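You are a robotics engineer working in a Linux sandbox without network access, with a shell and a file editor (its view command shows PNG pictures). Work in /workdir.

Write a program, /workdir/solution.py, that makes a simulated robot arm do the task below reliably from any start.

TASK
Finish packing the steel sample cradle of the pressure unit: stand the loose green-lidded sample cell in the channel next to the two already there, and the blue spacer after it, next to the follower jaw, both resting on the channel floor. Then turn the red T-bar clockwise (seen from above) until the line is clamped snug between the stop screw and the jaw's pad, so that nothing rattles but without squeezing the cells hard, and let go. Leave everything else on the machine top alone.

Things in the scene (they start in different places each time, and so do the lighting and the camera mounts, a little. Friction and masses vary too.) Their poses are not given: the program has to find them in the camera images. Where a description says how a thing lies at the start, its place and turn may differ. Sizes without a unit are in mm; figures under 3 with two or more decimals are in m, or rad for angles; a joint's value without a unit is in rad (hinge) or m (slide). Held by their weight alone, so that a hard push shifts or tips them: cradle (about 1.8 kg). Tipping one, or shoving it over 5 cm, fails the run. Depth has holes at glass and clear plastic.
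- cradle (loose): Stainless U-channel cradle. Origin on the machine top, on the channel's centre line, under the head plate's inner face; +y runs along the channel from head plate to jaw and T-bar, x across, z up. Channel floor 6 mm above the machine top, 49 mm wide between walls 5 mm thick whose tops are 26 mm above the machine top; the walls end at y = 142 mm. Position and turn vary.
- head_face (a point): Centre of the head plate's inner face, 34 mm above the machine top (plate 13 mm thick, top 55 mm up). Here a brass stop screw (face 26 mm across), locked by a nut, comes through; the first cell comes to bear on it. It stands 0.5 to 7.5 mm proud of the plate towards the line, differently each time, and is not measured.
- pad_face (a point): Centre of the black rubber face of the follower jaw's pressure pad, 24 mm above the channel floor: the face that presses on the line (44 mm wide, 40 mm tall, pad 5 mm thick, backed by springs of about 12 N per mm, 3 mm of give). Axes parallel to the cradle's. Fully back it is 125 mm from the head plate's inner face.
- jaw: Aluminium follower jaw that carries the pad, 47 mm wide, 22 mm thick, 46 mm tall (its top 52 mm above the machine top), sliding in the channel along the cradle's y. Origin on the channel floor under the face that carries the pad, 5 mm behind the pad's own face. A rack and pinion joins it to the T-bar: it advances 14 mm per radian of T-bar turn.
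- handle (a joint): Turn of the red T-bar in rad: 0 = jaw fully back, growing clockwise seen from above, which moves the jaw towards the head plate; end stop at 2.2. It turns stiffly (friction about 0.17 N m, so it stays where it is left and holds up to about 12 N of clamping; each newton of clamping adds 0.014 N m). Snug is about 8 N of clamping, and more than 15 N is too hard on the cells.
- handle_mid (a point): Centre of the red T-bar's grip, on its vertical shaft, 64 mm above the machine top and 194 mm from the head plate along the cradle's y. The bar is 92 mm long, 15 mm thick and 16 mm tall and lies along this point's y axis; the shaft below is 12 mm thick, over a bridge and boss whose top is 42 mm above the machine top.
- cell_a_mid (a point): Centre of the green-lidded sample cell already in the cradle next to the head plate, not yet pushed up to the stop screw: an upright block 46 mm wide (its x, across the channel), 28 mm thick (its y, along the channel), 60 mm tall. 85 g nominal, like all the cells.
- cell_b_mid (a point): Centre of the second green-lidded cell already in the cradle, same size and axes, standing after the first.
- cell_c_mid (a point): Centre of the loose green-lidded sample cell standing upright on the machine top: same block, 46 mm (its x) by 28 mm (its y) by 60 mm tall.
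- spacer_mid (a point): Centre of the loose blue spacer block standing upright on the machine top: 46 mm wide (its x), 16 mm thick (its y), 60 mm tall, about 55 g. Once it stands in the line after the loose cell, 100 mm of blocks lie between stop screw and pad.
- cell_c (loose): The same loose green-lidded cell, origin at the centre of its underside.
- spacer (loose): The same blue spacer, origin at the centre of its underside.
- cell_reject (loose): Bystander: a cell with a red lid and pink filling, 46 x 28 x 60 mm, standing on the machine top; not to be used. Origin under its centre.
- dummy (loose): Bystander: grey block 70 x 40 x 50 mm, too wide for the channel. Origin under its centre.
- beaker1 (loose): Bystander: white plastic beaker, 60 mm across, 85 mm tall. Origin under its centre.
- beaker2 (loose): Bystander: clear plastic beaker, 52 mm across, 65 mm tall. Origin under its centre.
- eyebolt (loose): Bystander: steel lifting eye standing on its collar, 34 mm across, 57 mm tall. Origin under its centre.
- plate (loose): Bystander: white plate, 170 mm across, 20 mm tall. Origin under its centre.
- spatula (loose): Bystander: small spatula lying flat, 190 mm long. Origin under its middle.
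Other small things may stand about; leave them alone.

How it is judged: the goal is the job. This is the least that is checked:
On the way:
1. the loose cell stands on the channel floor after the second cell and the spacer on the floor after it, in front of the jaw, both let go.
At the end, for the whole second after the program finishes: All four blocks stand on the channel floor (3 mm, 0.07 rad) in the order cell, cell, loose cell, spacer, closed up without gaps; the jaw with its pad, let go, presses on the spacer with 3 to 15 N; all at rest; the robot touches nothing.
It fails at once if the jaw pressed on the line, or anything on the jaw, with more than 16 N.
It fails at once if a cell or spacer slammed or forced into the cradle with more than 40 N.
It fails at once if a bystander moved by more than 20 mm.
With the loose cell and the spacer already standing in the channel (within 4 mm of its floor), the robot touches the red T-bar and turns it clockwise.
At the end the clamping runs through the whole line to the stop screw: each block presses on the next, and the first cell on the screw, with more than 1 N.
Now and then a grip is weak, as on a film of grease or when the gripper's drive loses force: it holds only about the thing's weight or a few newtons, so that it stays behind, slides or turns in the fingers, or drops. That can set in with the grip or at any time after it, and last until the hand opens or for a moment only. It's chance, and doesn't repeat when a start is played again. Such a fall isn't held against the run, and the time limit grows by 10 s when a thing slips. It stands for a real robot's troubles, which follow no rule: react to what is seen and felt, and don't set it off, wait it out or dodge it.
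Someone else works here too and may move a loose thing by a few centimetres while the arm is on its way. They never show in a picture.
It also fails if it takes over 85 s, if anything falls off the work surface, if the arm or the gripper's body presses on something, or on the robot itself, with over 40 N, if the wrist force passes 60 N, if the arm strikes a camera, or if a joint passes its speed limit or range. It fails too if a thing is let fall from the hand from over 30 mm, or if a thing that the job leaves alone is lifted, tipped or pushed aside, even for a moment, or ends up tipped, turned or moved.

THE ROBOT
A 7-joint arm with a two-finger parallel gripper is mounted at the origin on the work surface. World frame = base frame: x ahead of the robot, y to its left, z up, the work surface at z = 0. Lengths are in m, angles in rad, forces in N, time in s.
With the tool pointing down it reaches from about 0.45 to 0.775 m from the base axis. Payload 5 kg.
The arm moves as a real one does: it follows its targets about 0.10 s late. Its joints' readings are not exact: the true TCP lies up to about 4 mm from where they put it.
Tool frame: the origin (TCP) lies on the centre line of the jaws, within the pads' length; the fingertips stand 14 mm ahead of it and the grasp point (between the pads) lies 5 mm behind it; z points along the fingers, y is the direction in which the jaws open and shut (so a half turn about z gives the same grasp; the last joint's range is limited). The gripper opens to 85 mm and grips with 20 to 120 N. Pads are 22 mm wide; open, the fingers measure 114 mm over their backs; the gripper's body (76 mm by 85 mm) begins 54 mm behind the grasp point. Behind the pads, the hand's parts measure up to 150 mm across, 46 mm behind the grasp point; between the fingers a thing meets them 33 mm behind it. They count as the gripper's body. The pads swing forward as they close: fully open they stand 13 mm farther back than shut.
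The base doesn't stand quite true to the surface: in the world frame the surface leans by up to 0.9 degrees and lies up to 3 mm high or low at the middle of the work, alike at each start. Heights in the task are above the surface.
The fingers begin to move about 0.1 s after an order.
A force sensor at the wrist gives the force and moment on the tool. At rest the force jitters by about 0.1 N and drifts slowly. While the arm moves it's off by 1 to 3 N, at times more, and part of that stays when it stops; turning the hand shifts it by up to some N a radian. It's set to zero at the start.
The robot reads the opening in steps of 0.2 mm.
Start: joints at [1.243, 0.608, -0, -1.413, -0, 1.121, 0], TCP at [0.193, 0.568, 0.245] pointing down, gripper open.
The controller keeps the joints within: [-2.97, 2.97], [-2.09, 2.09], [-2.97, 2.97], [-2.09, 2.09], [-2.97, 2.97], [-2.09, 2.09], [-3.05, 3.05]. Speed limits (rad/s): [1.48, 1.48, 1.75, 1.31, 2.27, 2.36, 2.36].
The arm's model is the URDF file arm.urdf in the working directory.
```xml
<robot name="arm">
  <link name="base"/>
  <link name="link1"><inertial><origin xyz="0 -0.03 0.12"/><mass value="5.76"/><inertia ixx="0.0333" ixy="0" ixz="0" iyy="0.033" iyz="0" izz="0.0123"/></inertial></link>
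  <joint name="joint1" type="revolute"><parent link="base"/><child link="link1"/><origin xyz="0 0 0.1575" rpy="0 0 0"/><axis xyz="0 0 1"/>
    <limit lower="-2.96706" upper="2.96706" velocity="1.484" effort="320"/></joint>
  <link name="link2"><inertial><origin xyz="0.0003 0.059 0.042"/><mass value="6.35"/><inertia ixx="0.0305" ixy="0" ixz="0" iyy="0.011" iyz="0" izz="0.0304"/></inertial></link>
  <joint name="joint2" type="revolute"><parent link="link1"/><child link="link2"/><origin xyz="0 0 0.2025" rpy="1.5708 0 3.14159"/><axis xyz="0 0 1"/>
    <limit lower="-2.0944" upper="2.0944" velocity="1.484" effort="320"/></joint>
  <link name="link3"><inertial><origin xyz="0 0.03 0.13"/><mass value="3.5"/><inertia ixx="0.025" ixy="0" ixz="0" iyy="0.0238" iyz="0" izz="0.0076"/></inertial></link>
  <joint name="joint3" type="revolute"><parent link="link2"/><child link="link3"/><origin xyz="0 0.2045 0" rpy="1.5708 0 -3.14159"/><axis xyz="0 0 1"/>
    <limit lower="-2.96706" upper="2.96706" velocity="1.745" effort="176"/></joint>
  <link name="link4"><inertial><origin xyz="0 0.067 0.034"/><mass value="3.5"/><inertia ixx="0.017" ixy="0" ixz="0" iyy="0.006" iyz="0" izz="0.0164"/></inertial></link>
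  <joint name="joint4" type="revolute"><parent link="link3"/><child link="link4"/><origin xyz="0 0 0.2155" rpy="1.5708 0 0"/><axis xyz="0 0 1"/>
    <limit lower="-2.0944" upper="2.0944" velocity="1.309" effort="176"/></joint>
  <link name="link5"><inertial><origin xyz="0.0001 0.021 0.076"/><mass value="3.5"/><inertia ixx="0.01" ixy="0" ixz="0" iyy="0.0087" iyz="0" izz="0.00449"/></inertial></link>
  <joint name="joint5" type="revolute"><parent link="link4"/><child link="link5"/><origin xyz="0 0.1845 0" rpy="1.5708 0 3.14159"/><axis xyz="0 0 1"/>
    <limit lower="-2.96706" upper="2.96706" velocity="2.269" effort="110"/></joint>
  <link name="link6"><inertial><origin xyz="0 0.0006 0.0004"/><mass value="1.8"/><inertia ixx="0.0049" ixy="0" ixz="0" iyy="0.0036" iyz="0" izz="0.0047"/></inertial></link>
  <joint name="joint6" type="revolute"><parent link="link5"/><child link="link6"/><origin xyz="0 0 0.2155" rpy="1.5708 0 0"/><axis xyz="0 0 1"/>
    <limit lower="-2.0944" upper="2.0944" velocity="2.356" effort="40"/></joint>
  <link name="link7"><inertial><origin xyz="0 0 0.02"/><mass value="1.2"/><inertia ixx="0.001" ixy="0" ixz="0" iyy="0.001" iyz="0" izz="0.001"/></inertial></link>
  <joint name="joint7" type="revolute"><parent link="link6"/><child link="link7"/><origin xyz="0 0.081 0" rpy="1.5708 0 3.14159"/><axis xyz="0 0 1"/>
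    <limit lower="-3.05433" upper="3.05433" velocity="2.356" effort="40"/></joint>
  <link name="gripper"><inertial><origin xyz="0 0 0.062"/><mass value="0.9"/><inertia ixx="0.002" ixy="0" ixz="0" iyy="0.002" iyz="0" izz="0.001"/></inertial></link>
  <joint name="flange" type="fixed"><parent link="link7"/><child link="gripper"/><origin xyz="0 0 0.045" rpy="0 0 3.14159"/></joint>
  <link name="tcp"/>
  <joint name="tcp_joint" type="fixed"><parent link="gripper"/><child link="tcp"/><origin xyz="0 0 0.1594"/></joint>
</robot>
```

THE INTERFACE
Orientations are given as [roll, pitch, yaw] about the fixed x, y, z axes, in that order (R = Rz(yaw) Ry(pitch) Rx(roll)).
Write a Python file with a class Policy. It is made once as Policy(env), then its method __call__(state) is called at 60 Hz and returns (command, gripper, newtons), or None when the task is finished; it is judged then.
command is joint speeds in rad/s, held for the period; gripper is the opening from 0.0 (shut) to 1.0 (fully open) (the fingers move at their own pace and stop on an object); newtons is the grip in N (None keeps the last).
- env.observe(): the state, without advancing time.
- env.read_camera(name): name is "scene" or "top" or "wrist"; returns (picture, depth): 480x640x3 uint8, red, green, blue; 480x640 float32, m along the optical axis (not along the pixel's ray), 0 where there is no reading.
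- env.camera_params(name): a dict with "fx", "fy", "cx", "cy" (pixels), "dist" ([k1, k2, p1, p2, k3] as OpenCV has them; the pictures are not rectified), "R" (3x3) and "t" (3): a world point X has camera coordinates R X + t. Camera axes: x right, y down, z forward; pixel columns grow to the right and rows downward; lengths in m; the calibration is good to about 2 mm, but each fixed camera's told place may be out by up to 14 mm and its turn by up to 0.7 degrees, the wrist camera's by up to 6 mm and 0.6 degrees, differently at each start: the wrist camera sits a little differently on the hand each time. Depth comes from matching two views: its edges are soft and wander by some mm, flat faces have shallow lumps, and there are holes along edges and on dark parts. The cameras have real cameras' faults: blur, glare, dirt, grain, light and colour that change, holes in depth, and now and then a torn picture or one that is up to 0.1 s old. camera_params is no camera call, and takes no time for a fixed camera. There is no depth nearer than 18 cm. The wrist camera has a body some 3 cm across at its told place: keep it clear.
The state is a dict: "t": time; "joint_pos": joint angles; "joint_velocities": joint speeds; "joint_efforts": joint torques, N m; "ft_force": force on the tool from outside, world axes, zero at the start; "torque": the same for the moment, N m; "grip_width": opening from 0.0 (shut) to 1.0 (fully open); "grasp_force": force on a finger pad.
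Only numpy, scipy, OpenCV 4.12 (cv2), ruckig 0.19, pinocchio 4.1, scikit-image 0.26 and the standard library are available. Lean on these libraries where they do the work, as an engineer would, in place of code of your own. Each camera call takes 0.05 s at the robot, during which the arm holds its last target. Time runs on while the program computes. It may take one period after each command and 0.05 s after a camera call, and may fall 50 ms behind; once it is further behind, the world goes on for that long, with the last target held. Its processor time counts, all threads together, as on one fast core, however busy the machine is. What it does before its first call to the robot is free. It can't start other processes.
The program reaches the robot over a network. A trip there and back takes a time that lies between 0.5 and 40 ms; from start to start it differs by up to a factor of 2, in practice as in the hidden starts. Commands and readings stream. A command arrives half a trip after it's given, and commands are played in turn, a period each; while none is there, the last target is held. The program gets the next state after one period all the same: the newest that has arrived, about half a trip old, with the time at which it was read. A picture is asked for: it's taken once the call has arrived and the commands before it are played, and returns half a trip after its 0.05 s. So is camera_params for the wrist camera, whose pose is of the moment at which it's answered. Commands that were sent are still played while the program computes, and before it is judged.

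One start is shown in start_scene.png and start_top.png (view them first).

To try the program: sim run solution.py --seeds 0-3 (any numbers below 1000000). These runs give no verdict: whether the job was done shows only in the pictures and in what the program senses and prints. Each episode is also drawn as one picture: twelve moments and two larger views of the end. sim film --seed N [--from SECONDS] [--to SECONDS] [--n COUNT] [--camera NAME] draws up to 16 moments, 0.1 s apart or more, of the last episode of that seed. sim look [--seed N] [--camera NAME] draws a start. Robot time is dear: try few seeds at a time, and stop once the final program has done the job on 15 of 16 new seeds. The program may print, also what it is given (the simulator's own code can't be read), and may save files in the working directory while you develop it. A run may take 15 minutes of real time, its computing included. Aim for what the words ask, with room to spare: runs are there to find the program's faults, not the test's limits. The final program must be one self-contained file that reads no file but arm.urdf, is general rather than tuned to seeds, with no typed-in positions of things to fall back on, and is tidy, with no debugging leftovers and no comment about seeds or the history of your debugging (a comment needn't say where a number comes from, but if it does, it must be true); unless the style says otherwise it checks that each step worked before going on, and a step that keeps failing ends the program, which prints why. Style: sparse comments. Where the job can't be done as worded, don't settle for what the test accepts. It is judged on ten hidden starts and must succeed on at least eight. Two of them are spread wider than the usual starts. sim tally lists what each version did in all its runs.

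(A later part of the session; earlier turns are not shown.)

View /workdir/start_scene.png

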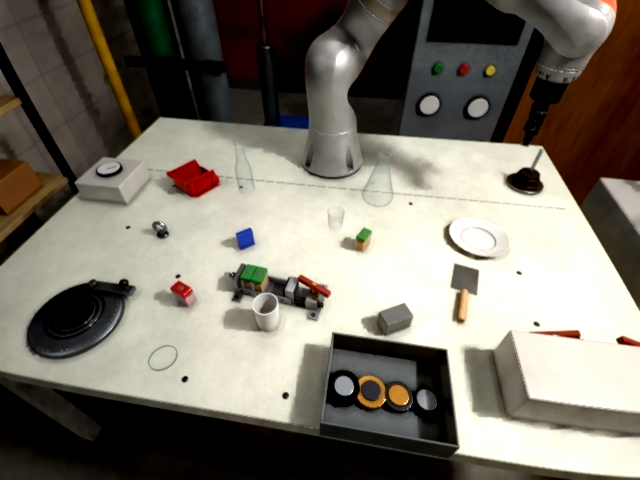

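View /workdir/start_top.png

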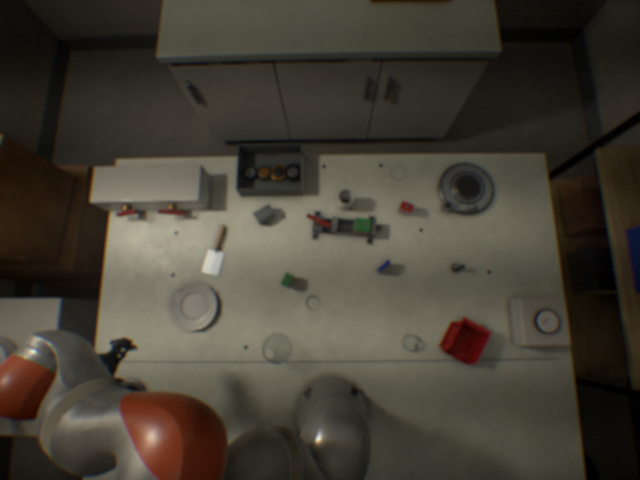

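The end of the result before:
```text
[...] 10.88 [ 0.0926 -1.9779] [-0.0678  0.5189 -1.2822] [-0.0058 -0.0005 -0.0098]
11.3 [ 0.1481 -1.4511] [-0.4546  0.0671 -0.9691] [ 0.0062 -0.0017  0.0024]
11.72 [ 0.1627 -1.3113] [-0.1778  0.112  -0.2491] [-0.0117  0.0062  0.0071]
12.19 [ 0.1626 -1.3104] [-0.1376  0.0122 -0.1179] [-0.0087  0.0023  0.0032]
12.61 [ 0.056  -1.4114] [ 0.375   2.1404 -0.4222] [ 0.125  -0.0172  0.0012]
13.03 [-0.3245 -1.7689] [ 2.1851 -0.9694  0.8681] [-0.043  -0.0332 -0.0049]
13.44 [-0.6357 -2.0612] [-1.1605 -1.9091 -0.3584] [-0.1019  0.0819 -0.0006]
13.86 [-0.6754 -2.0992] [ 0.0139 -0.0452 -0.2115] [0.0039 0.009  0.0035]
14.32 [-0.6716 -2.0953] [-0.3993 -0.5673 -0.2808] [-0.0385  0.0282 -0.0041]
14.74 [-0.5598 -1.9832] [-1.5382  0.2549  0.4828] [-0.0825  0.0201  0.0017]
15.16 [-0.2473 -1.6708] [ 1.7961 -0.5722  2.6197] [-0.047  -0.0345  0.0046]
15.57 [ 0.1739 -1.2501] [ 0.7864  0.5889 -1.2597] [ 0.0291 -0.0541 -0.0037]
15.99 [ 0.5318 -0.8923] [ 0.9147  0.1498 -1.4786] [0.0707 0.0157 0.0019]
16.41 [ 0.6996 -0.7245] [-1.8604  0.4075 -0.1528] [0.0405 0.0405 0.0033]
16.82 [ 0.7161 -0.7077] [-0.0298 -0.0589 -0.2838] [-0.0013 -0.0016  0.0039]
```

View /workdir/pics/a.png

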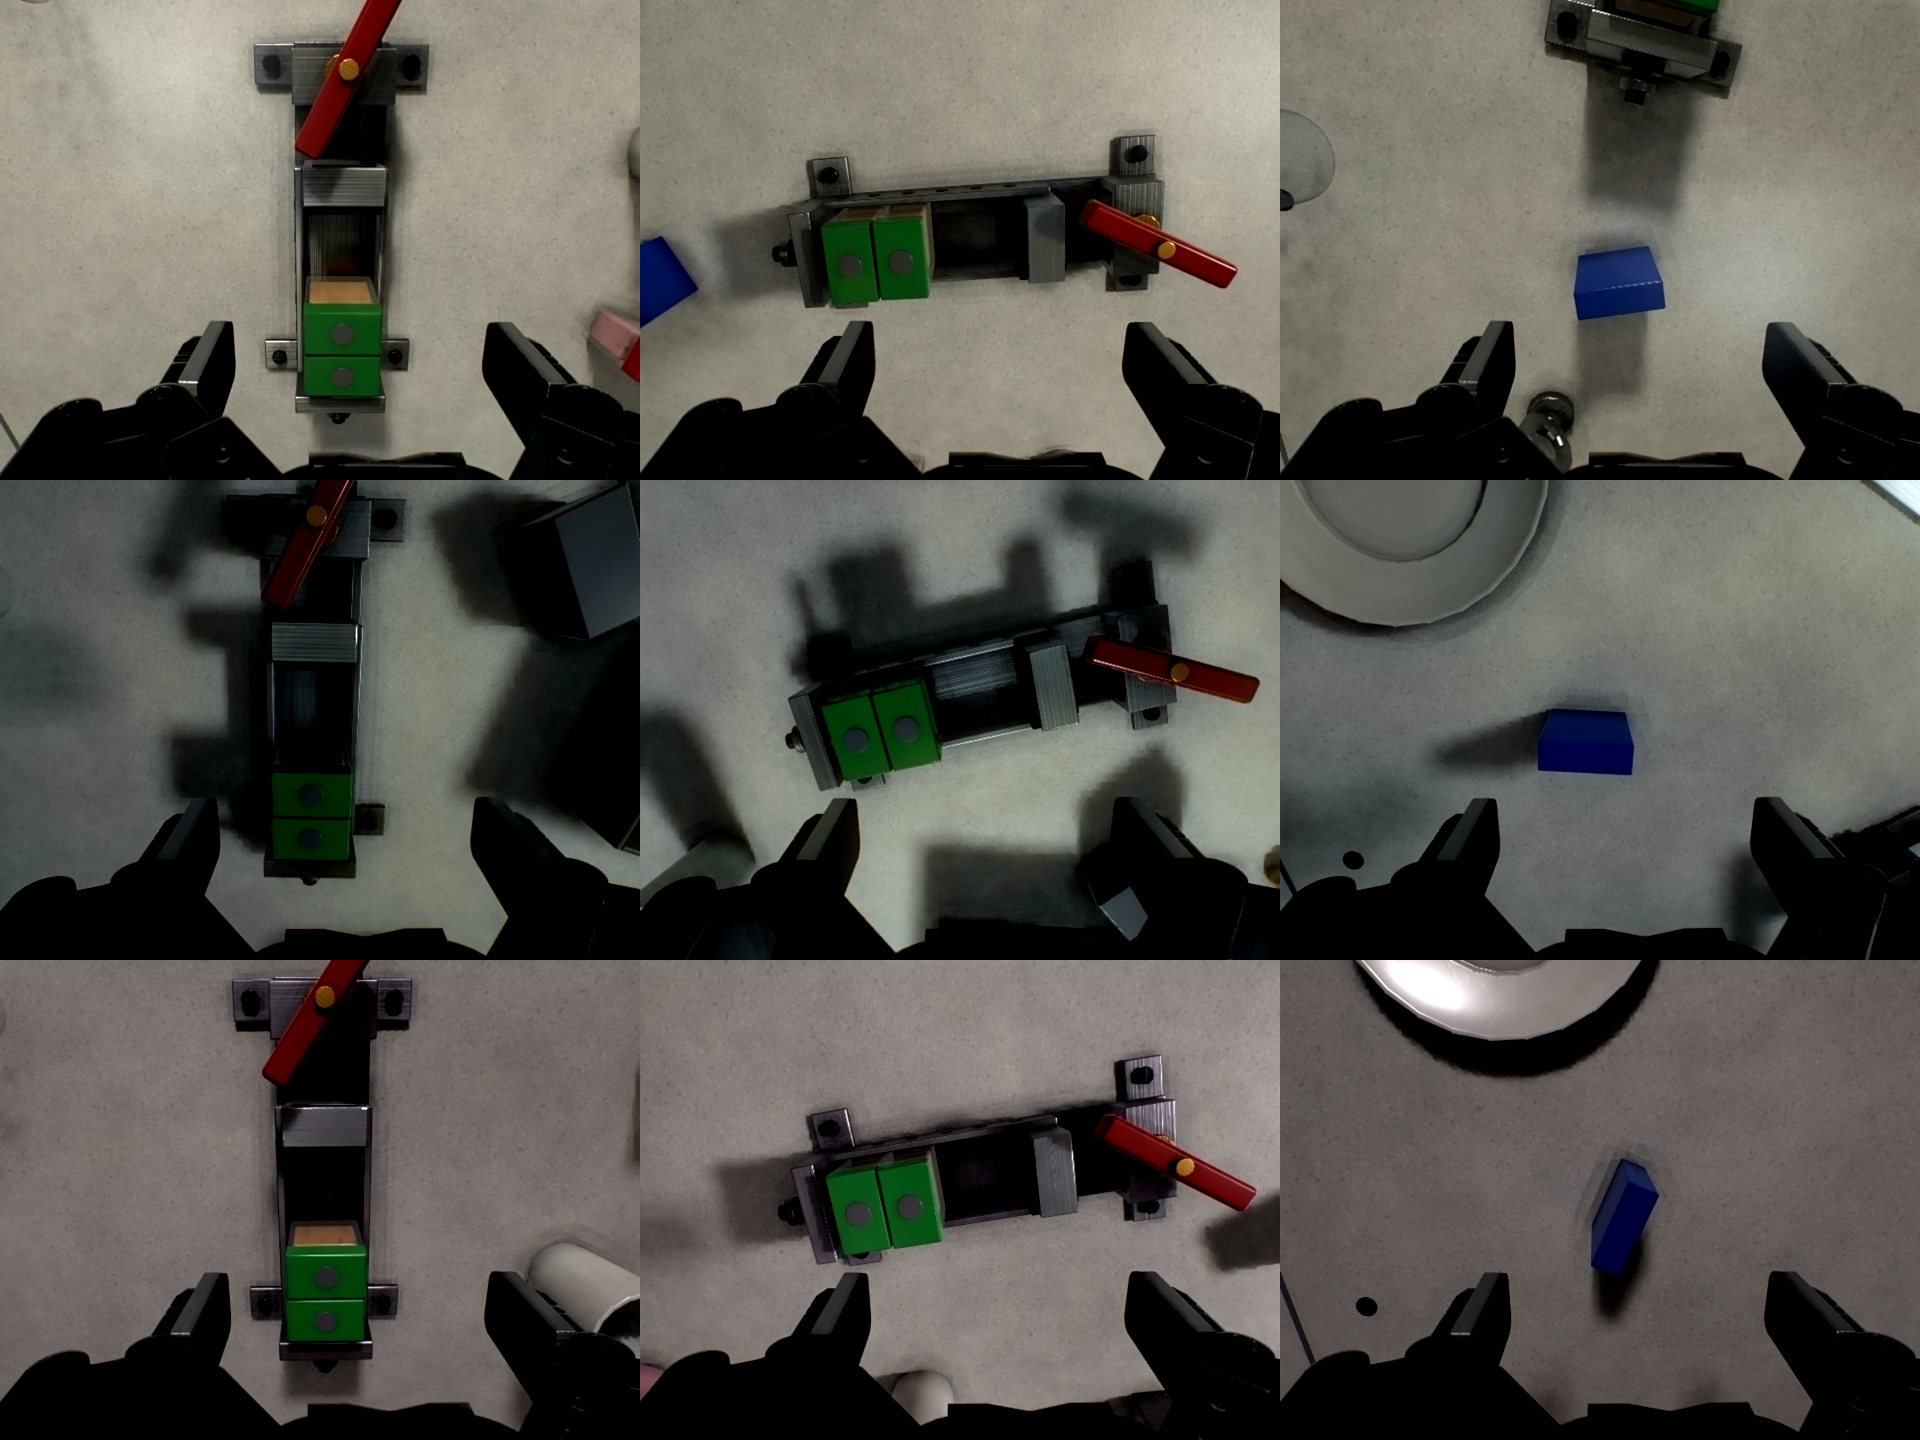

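```bash
cd /workdir; cat > dev/p1.py <<'E'
"""Packs the sample cradle: loose cell, then spacer, then clamps the line with the T-bar."""
from functools import cached_property, lru_cache
from itertools import product

import cv2
import numpy as np
import pinocchio as pin
from ruckig import InputParameter, Ruckig, Trajectory
from scipy.ndimage import map_coordinates
from scipy.optimize import least_squares

cv2.setNumThreads(1)

DT = 1 / 60
Q_MAX = np.array([2.97, 2.09, 2.97, 2.09, 2.97, 2.09, 3.05]) - 0.02
V_MAX = np.array([1.48, 1.48, 1.75, 1.31, 2.27, 2.36, 2.36])
STROKE = 0.085

CELL = np.array([0.046, 0.028, 0.060])
LID = np.array([0.046, 0.028, 0.012])
SPACER = np.array([0.046, 0.016, 0.060])
BAR = np.array([0.092, 0.015, 0.016])
FLOOR_Z, WALL_Z, JAW_Z, BAR_Z = 0.006, 0.026, 0.052, 0.064
LINE_TOP = FLOOR_Z + CELL[2]
BAR_Y = 0.194

# Per colour: its channel, and a mix that is zero on greys, brass and the cells' orange filling.
COLOURS = {
    "green": (1, [-0.5, 1.0, -0.5]),
    "blue": (2, [-0.5, -0.5, 1.0]),
    "red": (0, [1.0, -1.45, 0.45]),
}
CORNERS = np.array(list(product((-0.5, 0.5), repeat=3)))


class Failure(Exception):
    pass


def pose(x=0.0, y=0.0, z=0.0, turn=(0.0, 0.0, 0.0)):
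    T = np.eye(4)
    T[:3, :3] = pin.exp3(np.array(turn, float))
    T[:3, 3] = x, y, z
    return T


def spin(angle):
    return pose(turn=(0, 0, angle))


def inv(T):
    return np.linalg.inv(T)


def apply(T, points):
    return points @ T[:3, :3].T + T[:3, 3]


def heading(v):
    return np.arctan2(v[1], v[0])


def wrap(angle, period=2 * np.pi):
    return (angle + period / 2) % period - period / 2


def apart(A, B):
    """Distance and angle between two poses."""
    return np.linalg.norm(A[:3, 3] - B[:3, 3]), np.linalg.norm(pin.log3(A[:3, :3].T @ B[:3, :3]))


def rectangle(points):
    """Centre, heading of the long side, and side lengths of the tightest rectangle in plan."""
    centre, (a, b), degrees = cv2.minAreaRect((points[:, :2] * 1000).astype(np.float32))
    return np.array(centre) / 1000, np.radians(degrees + 90 * (b > a)), (max(a, b) / 1000, min(a, b) / 1000)


@lru_cache
def pixel_rays(fx, fy, cx, cy, *dist):
    pixels = np.mgrid[:640, :480].T.reshape(-1, 1, 2).astype(np.float32)
    K = np.array([[fx, 0, cx], [0, fy, cy], [0, 0, 1]])
    rays = cv2.undistortPoints(pixels, K, np.array(dist)).reshape(480, 640, 2)
    return np.dstack([rays, np.ones((480, 640), np.float32)])


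def lens_of(params):
    return (params["fx"], params["fy"], params["cx"], params["cy"], *params["dist"])


class View:
    """A picture with depth. `table` is the machine top's frame as seen in it; `points` are in that frame."""

    def __init__(self, picture, depth, lens, camera):
        self.lens, self.camera = lens, camera
        self.valid = depth > 0
        self.rays = pixel_rays(*lens)
        self.local = self.rays * depth[..., None]
        sparse = apply(camera, self.local[::8, ::8])
        on_top = self.valid[::8, ::8] & (np.abs(sparse[..., 2]) < 0.035)
        if on_top.sum() < 100:
            raise Failure("the machine top is not in the picture")
        self.table = self.fit_table(sparse[on_top])
        white = np.median(picture[::8, ::8][on_top], axis=0) + 1
        self.rgb = cv2.transform(picture.astype(np.float32), np.diag(white.mean() / white))
        self.masks = {}

    @staticmethod
    def fit_table(points):
        A, z = np.c_[points[:, :2], np.ones(len(points))], points[:, 2]
        plane = np.array([0, 0, np.median(z)])
        for band in (0.015, 0.007, 0.003, 0.002, 0.002):
            near = np.abs(A @ plane - z) < band
            plane = np.linalg.lstsq(A[near], z[near], rcond=None)[0]
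        return pose(z=plane[2], turn=(plane[1], -plane[0], 0))

    @cached_property
    def points(self):
        return cv2.transform(self.local, (inv(self.table) @ self.camera)[:3])

    def project(self, points):
        fx, fy, cx, cy, *dist = self.lens
        K = np.array([[fx, 0, cx], [0, fy, cy], [0, 0, 1]])
        local = apply(inv(self.camera), points)
        return cv2.projectPoints(local, np.zeros(3), np.zeros(3), K, np.array(dist))[0][:, 0]

    def cast(self, pixels, height):
        """Where the rays of a pixel mask meet a level plane, in the table frame."""
        T = inv(self.table) @ self.camera
        rays = self.rays[pixels] @ T[:3, :3].T
        return T[:3, 3] + rays * ((height - T[2, 3]) / rays[:, 2:])

    def mask(self, colour):
        if colour not in self.masks:
            r, g, b = cv2.split(cv2.GaussianBlur(self.rgb, (3, 3), 0.7))
            if colour == "green":
                found = g > 1.2 * np.maximum(r, b) + 5
            elif colour == "blue":
                found = b > 1.22 * np.maximum(r, g) + 6
            elif colour == "red":
                found = (r > 1.45 * np.maximum(g, b) + 6) & (g - b < 0.3 * (r - b))
            else:
                found = (r > 1.3 * b + 6) & (r > 1.08 * g) & (g - b > 0.25 * (r - b))
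            self.masks[colour] = found.astype(np.uint8)
        return self.masks[colour]

    def blobs(self, colour, least):
        """Points of each patch of a colour that lies low over the machine top, largest first."""
        _, labels, stats, _ = cv2.connectedComponentsWithStats(self.mask(colour))
        found = []
        for label in np.flatnonzero(stats[1:, 4] >= least) + 1:
            x, y, w, h, _ = stats[label]
            box = np.s_[y:y + h, x:x + w]
            points = self.points[box][(labels[box] == label) & self.valid[box]]
            if len(points) >= least / 2 and 0.006 < np.median(points[:, 2]) < 0.11:
                found.append(points.astype(float))
        return sorted(found, key=len, reverse=True)

    def outline(self, T, size):
        """Points along a box's outline (box frame), their pixels, and the outward pixel normals."""
        corners = CORNERS * size
        pixels = self.project(apply(T, corners))
        hull = cv2.convexHull(pixels.astype(np.float32), returnPoints=False)[:, 0]
        points, normals = [], []
        for i, j in zip(hull, np.roll(hull, -1)):
            edge = pixels[j] - pixels[i]
            count = int(np.linalg.norm(edge) / 3)
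            points += list(corners[i] + np.linspace(0.12, 0.88, count)[:, None] * (corners[j] - corners[i]))
            normals += [np.array([edge[1], -edge[0]]) / np.linalg.norm(edge)] * count
        points = np.array(points)
        return points, self.project(apply(T, points)), np.array(normals)

    def edge_offsets(self, colour, pixels, normals, reach):
        """How far along each normal the colour ends, in pixels; NaN where it doesn't."""
        steps = np.arange(-reach - 4, reach + 4.1, 0.5)
        grid = (pixels[:, None] + steps[:, None] * normals[:, None]).astype(np.float32)
        inside = cv2.remap(self.mask(colour), grid, None, cv2.INTER_NEAREST, borderMode=cv2.BORDER_REPLICATE) > 0
        chroma = cv2.remap(self.rgb, grid, None, cv2.INTER_LINEAR, borderMode=cv2.BORDER_REPLICATE) @ COLOURS[colour][1]
        between = steps[1:] - 0.25
        framed = ((grid > 2) & (grid < (637, 477))).all(axis=2)
        ends = inside[:, :-1] & ~inside[:, 1:] & framed[:, 1:] & (np.abs(between) <= reach)
        nearest = between[np.argmin(np.where(ends, np.abs(between), np.inf), axis=1)]
        weight = np.clip(-np.diff(chroma), 1e-3, None) ** 2 * (np.abs(between - nearest[:, None]) <= 2)
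        return np.where(ends.any(axis=1), weight @ between / weight.sum(axis=1), np.nan)

    def fit_box(self, colour, guess, size, slack, reach=12):
        """Fits a box to a colour's edges. `slack` is the guess's error along and about the box's axes.

        Returns the pose and the share of its outline that lies on an edge.
        """
        def moved(x):
            return guess @ pose(*(x * slack)[:3], turn=(x * slack)[3:])

        x, support = np.zeros(6), 0.0
        for span in (reach, reach, reach / 2, 4, 3, 3):
            points, pixels, normals = self.outline(moved(x), size)
            offsets = self.edge_offsets(colour, pixels, normals, span)
            seen = ~np.isnan(offsets)
            if seen.sum() < 10:
                return guess, 0.0
            nudged = self.project(np.vstack([apply(moved(x + 0.01 * e), points) for e in np.eye(6)]))
            J = ((nudged.reshape(6, -1, 2) - pixels) * normals).sum(axis=2).T[seen] / 0.01
            weighted = J.T / (1 + (offsets[seen] / (span / 4)) ** 2)
            x = x + np.linalg.solve(weighted @ J + np.eye(6), weighted @ offsets[seen] - x)
            support = (np.abs(offsets[seen]) < 1.5).sum() / len(offsets)
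        return moved(x), support
E
cat > dev/t1.py <<'E'
import sys;sys.path.insert(0,'dev')
from p1 import *
import glob,pickle,time
from base import Arm
np.set_printoptions(precision=2,suppress=True,linewidth=180)
A=Arm();SL=np.array([.005,.005,.0002,1e-4,1e-4,.1])
tiles=[];orth=[]
for k,f in enumerate(sorted(glob.glob('data/look*'))):
    sh,log=pickle.load(open(f,'rb'));print(f);row=[]
    for i in (3,5):
        n,(im,dep),p,st=sh[i]
        C=np.eye(4);C[:3,:3]=p['R'].T;C[:3,3]=-p['R'].T@p['t']
        t0=time.time();v=View(im,dep,lens_of(p),C)
        g=v.blobs('green',200)[0];r=max(v.blobs('red',200),key=lambda b:rectangle(b)[2][0])
        gz,rz=np.median(g[:,2]),np.median(r[:,2])
        gc,ga,gs=rectangle(g[abs(g[:,2]-gz)<.003]);rc,ra,rs=rectangle(r[abs(r[:,2]-rz)<.003])
        d=np.array([np.cos(ra),np.sin(ra)]);d*=np.sign(d@(rc-gc));rc=rc+d*(.092-rs[0])/2
        B,sb=v.fit_box('red',v.table@pose(*rc,BAR_Z)@spin(ra),BAR,SL)
        b=(inv(v.table)@B)[:2,3];F=v.table@pose(*b)@spin(heading(b-gc)-np.pi/2)@pose(y=-BAR_Y)
        y=BAR_Y-np.linalg.norm(b-gc);out=[];im2=cv2.resize(im[...,::-1],None,fx=3,fy=3,interpolation=cv2.INTER_CUBIC);im2=(255*(im2/255)**.6).astype('u1')
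        fits=[(B,BAR)]
        for dy in(-.0145,.0145):
            L,s=v.fit_box('green',F@pose(0,y+dy,LINE_TOP-LID[2]/2),LID,SL,6);l=inv(F)@L;out+=[l[:3,3]*1e3,round(np.degrees(heading(l[:,0])),2),round(s,2)];fits.append((L,LID))
        print(np.array([gz,rz,*gs,*rs])*1e3,round(sb,2),round(wrap(heading((inv(F)@B)[:,0])-np.pi/2,np.pi),3),*out,round(time.time()-t0,3))
        for T,s in fits:
            for u in v.outline(T,s)[1]:cv2.circle(im2,tuple(np.round(u*3+1).astype(int)),1,(255,255,0),-1)
        u=v.project(fits[1][0][None,:3,3])[0].astype(int)*3;tiles.append(im2[u[1]-260:u[1]+140,u[0]-160:u[0]+290])
        P=apply(inv(F)@v.table,v.points[v.valid]);o=np.zeros((300,840),'f')-1
        ij=np.round(np.c_[P[:,0]+.05,P[:,1]+.03]*3000).astype(int);ok=((ij>=0)&(ij<(300,840))).all(1);np.maximum.at(o,tuple(ij[ok].T),P[ok,2])
        o=cv2.dilate(o,np.ones((2,2)));c=cv2.applyColorMap(np.clip(o/.075*255,0,255).astype('u1'),cv2.COLORMAP_TURBO);c[o<-.5]=0;row.append(c)
        for nm,z,y0,y1 in(('head',.055,-.02,.003),('jaw',.052,.11,.158),('wall',.026,.075,.115)):
            Q=P[(abs(P[:,2]-z)<.0015)&(P[:,1]>y0)&(P[:,1]<y1)&(abs(P[:,0])<.04)]*1e3
            a,b=np.percentile(Q[:,:2],[2,98],axis=0);print('   ',nm,len(Q),'xmid %.2f w %.1f y %.1f %.1f'%((a[0]+b[0])/2,b[0]-a[0],a[1],b[1]))
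    orth.append(np.hstack(row))
cv2.imwrite('pics/a.png',np.vstack([np.hstack(tiles[::2]),np.hstack(tiles[1::2])]));cv2.imwrite('pics/b.png',np.vstack(orth))
E
python3 dev/t1.py
```

View /workdir/pics/a.png

View /workdir/pics/b.png

```text
data/look_56455.pkl
[65.45 71.34 58.6  45.66 83.35 14.44] 0.62 -0.484 [-0.29 21.14 60.04] 2.05 0.52 [-0.35 50.99 60.06] -0.96 0.64 0.244
    head 1231 xmid 0.04 w 55.2 y -11.2 1.0
    jaw 3028 xmid -0.64 w 43.9 y 123.2 144.6
    wall 631 xmid -0.25 w 57.6 y 75.7 113.6
[65.56 71.28 56.8  47.26 91.86 14.61] 0.66 -0.494 [ 0.38 22.85 59.98] -1.04 0.6 [-0.36 50.47 59.92] 1.4 0.56 0.107
    head 1749 xmid -0.69 w 54.8 y -12.1 -0.3
    jaw 2696 xmid -1.43 w 43.3 y 122.5 143.5
    wall 585 xmid -0.66 w 57.1 y 75.7 114.1
data/look_64181.pkl
[65.65 71.52 59.29 45.81 70.99 14.61] 0.55 -0.399 [-0.09 21.45 60.07] -1.24 0.67 [-0.21 50.16 60.03] -0.63 0.69 0.112
    head 1360 xmid -0.64 w 54.4 y -11.9 0.3
    jaw 3308 xmid -0.43 w 43.9 y 123.5 146.0
    wall 722 xmid -0.39 w 57.9 y 75.7 114.4
[65.79 71.54 57.21 46.55 92.55 14.75] 0.6 -0.383 [ 1.14 22.36 59.93] -0.47 0.62 [-0.36 51.1  59.96] 0.57 0.49 0.087
    head 2039 xmid -0.67 w 54.8 y -12.1 0.0
    jaw 2839 xmid -1.18 w 43.7 y 122.9 145.8
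    wall 698 xmid -0.43 w 57.6 y 75.7 114.1
data/look_86793.pkl
[65.89 71.67 57.82 45.8  67.51 12.81] 0.27 -0.417 [ 0.88 23.21 60.  ] 0.08 0.6 [ 0.88 51.78 59.97] 0.34 0.66 0.104
    head 1245 xmid 0.11 w 54.9 y -11.5 1.0
    jaw 3153 xmid -0.76 w 43.7 y 122.5 145.1
    wall 717 xmid -0.93 w 57.3 y 76.0 114.1
[65.85 71.73 57.01 47.15 90.36 14.58] 0.59 -0.481 [ 0.09 20.61 60.04] 0.09 0.57 [-0.38 49.26 60.01] 1.04 0.83 0.081
    head 1968 xmid -0.05 w 54.6 y -14.1 -1.9
    jaw 3047 xmid -1.26 w 43.8 y 119.5 142.7
    wall 707 xmid -0.83 w 57.2 y 76.0 114.0
data/look_97656.pkl
[65.74 71.68 58.4  45.89 70.12 14.75] 0.64 -0.611 [-0.27 21.9  60.  ] 2.64 0.51 [ 0.34 50.58 60.07] -0.13 0.7 0.115
    head 1305 xmid -0.38 w 54.6 y -11.6 0.6
    jaw 3250 xmid -0.18 w 44.0 y 120.4 142.9
    wall 689 xmid -0.13 w 57.6 y 75.6 113.6
[65.76 71.54 56.35 46.17 92.02 14.65] 0.8 -0.603 [ 0.22 22.55 59.95] -0.41 0.67 [ 0.62 50.21 59.92] 1.07 0.66 0.09
    head 1997 xmid 0.12 w 55.3 y -12.6 0.0
    jaw 2974 xmid -1.20 w 43.6 y 119.2 142.2
    wall 716 xmid -0.31 w 57.3 y 75.9 114.1
```

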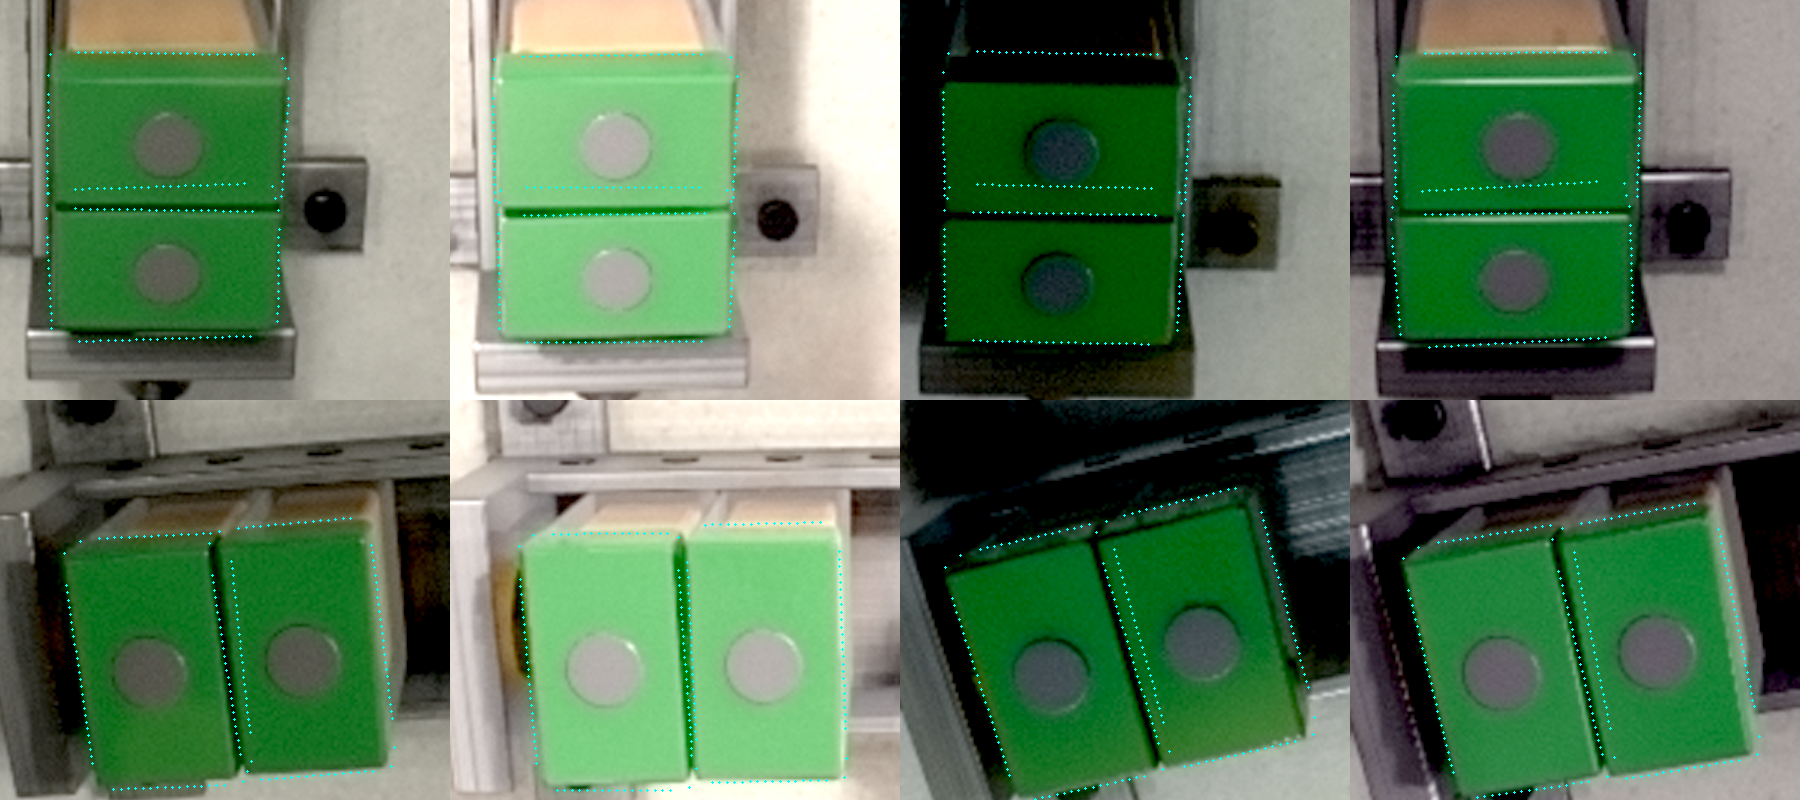

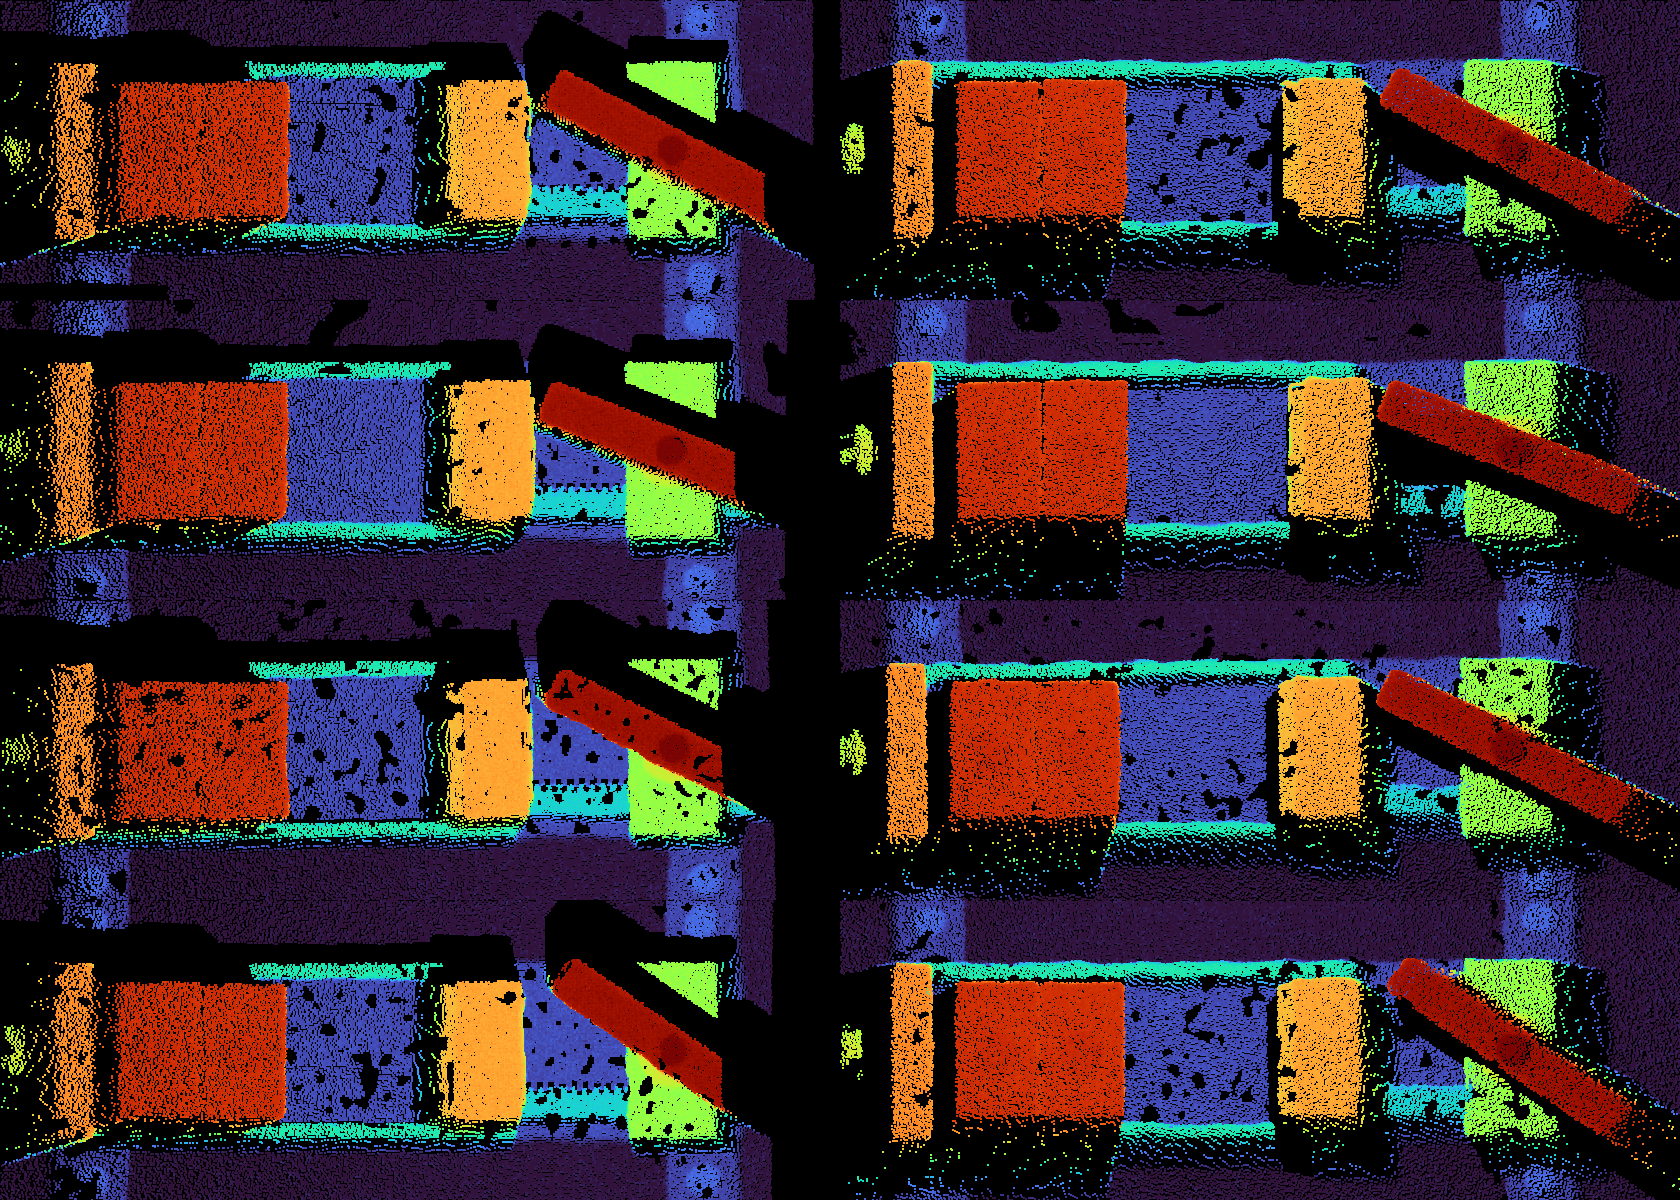

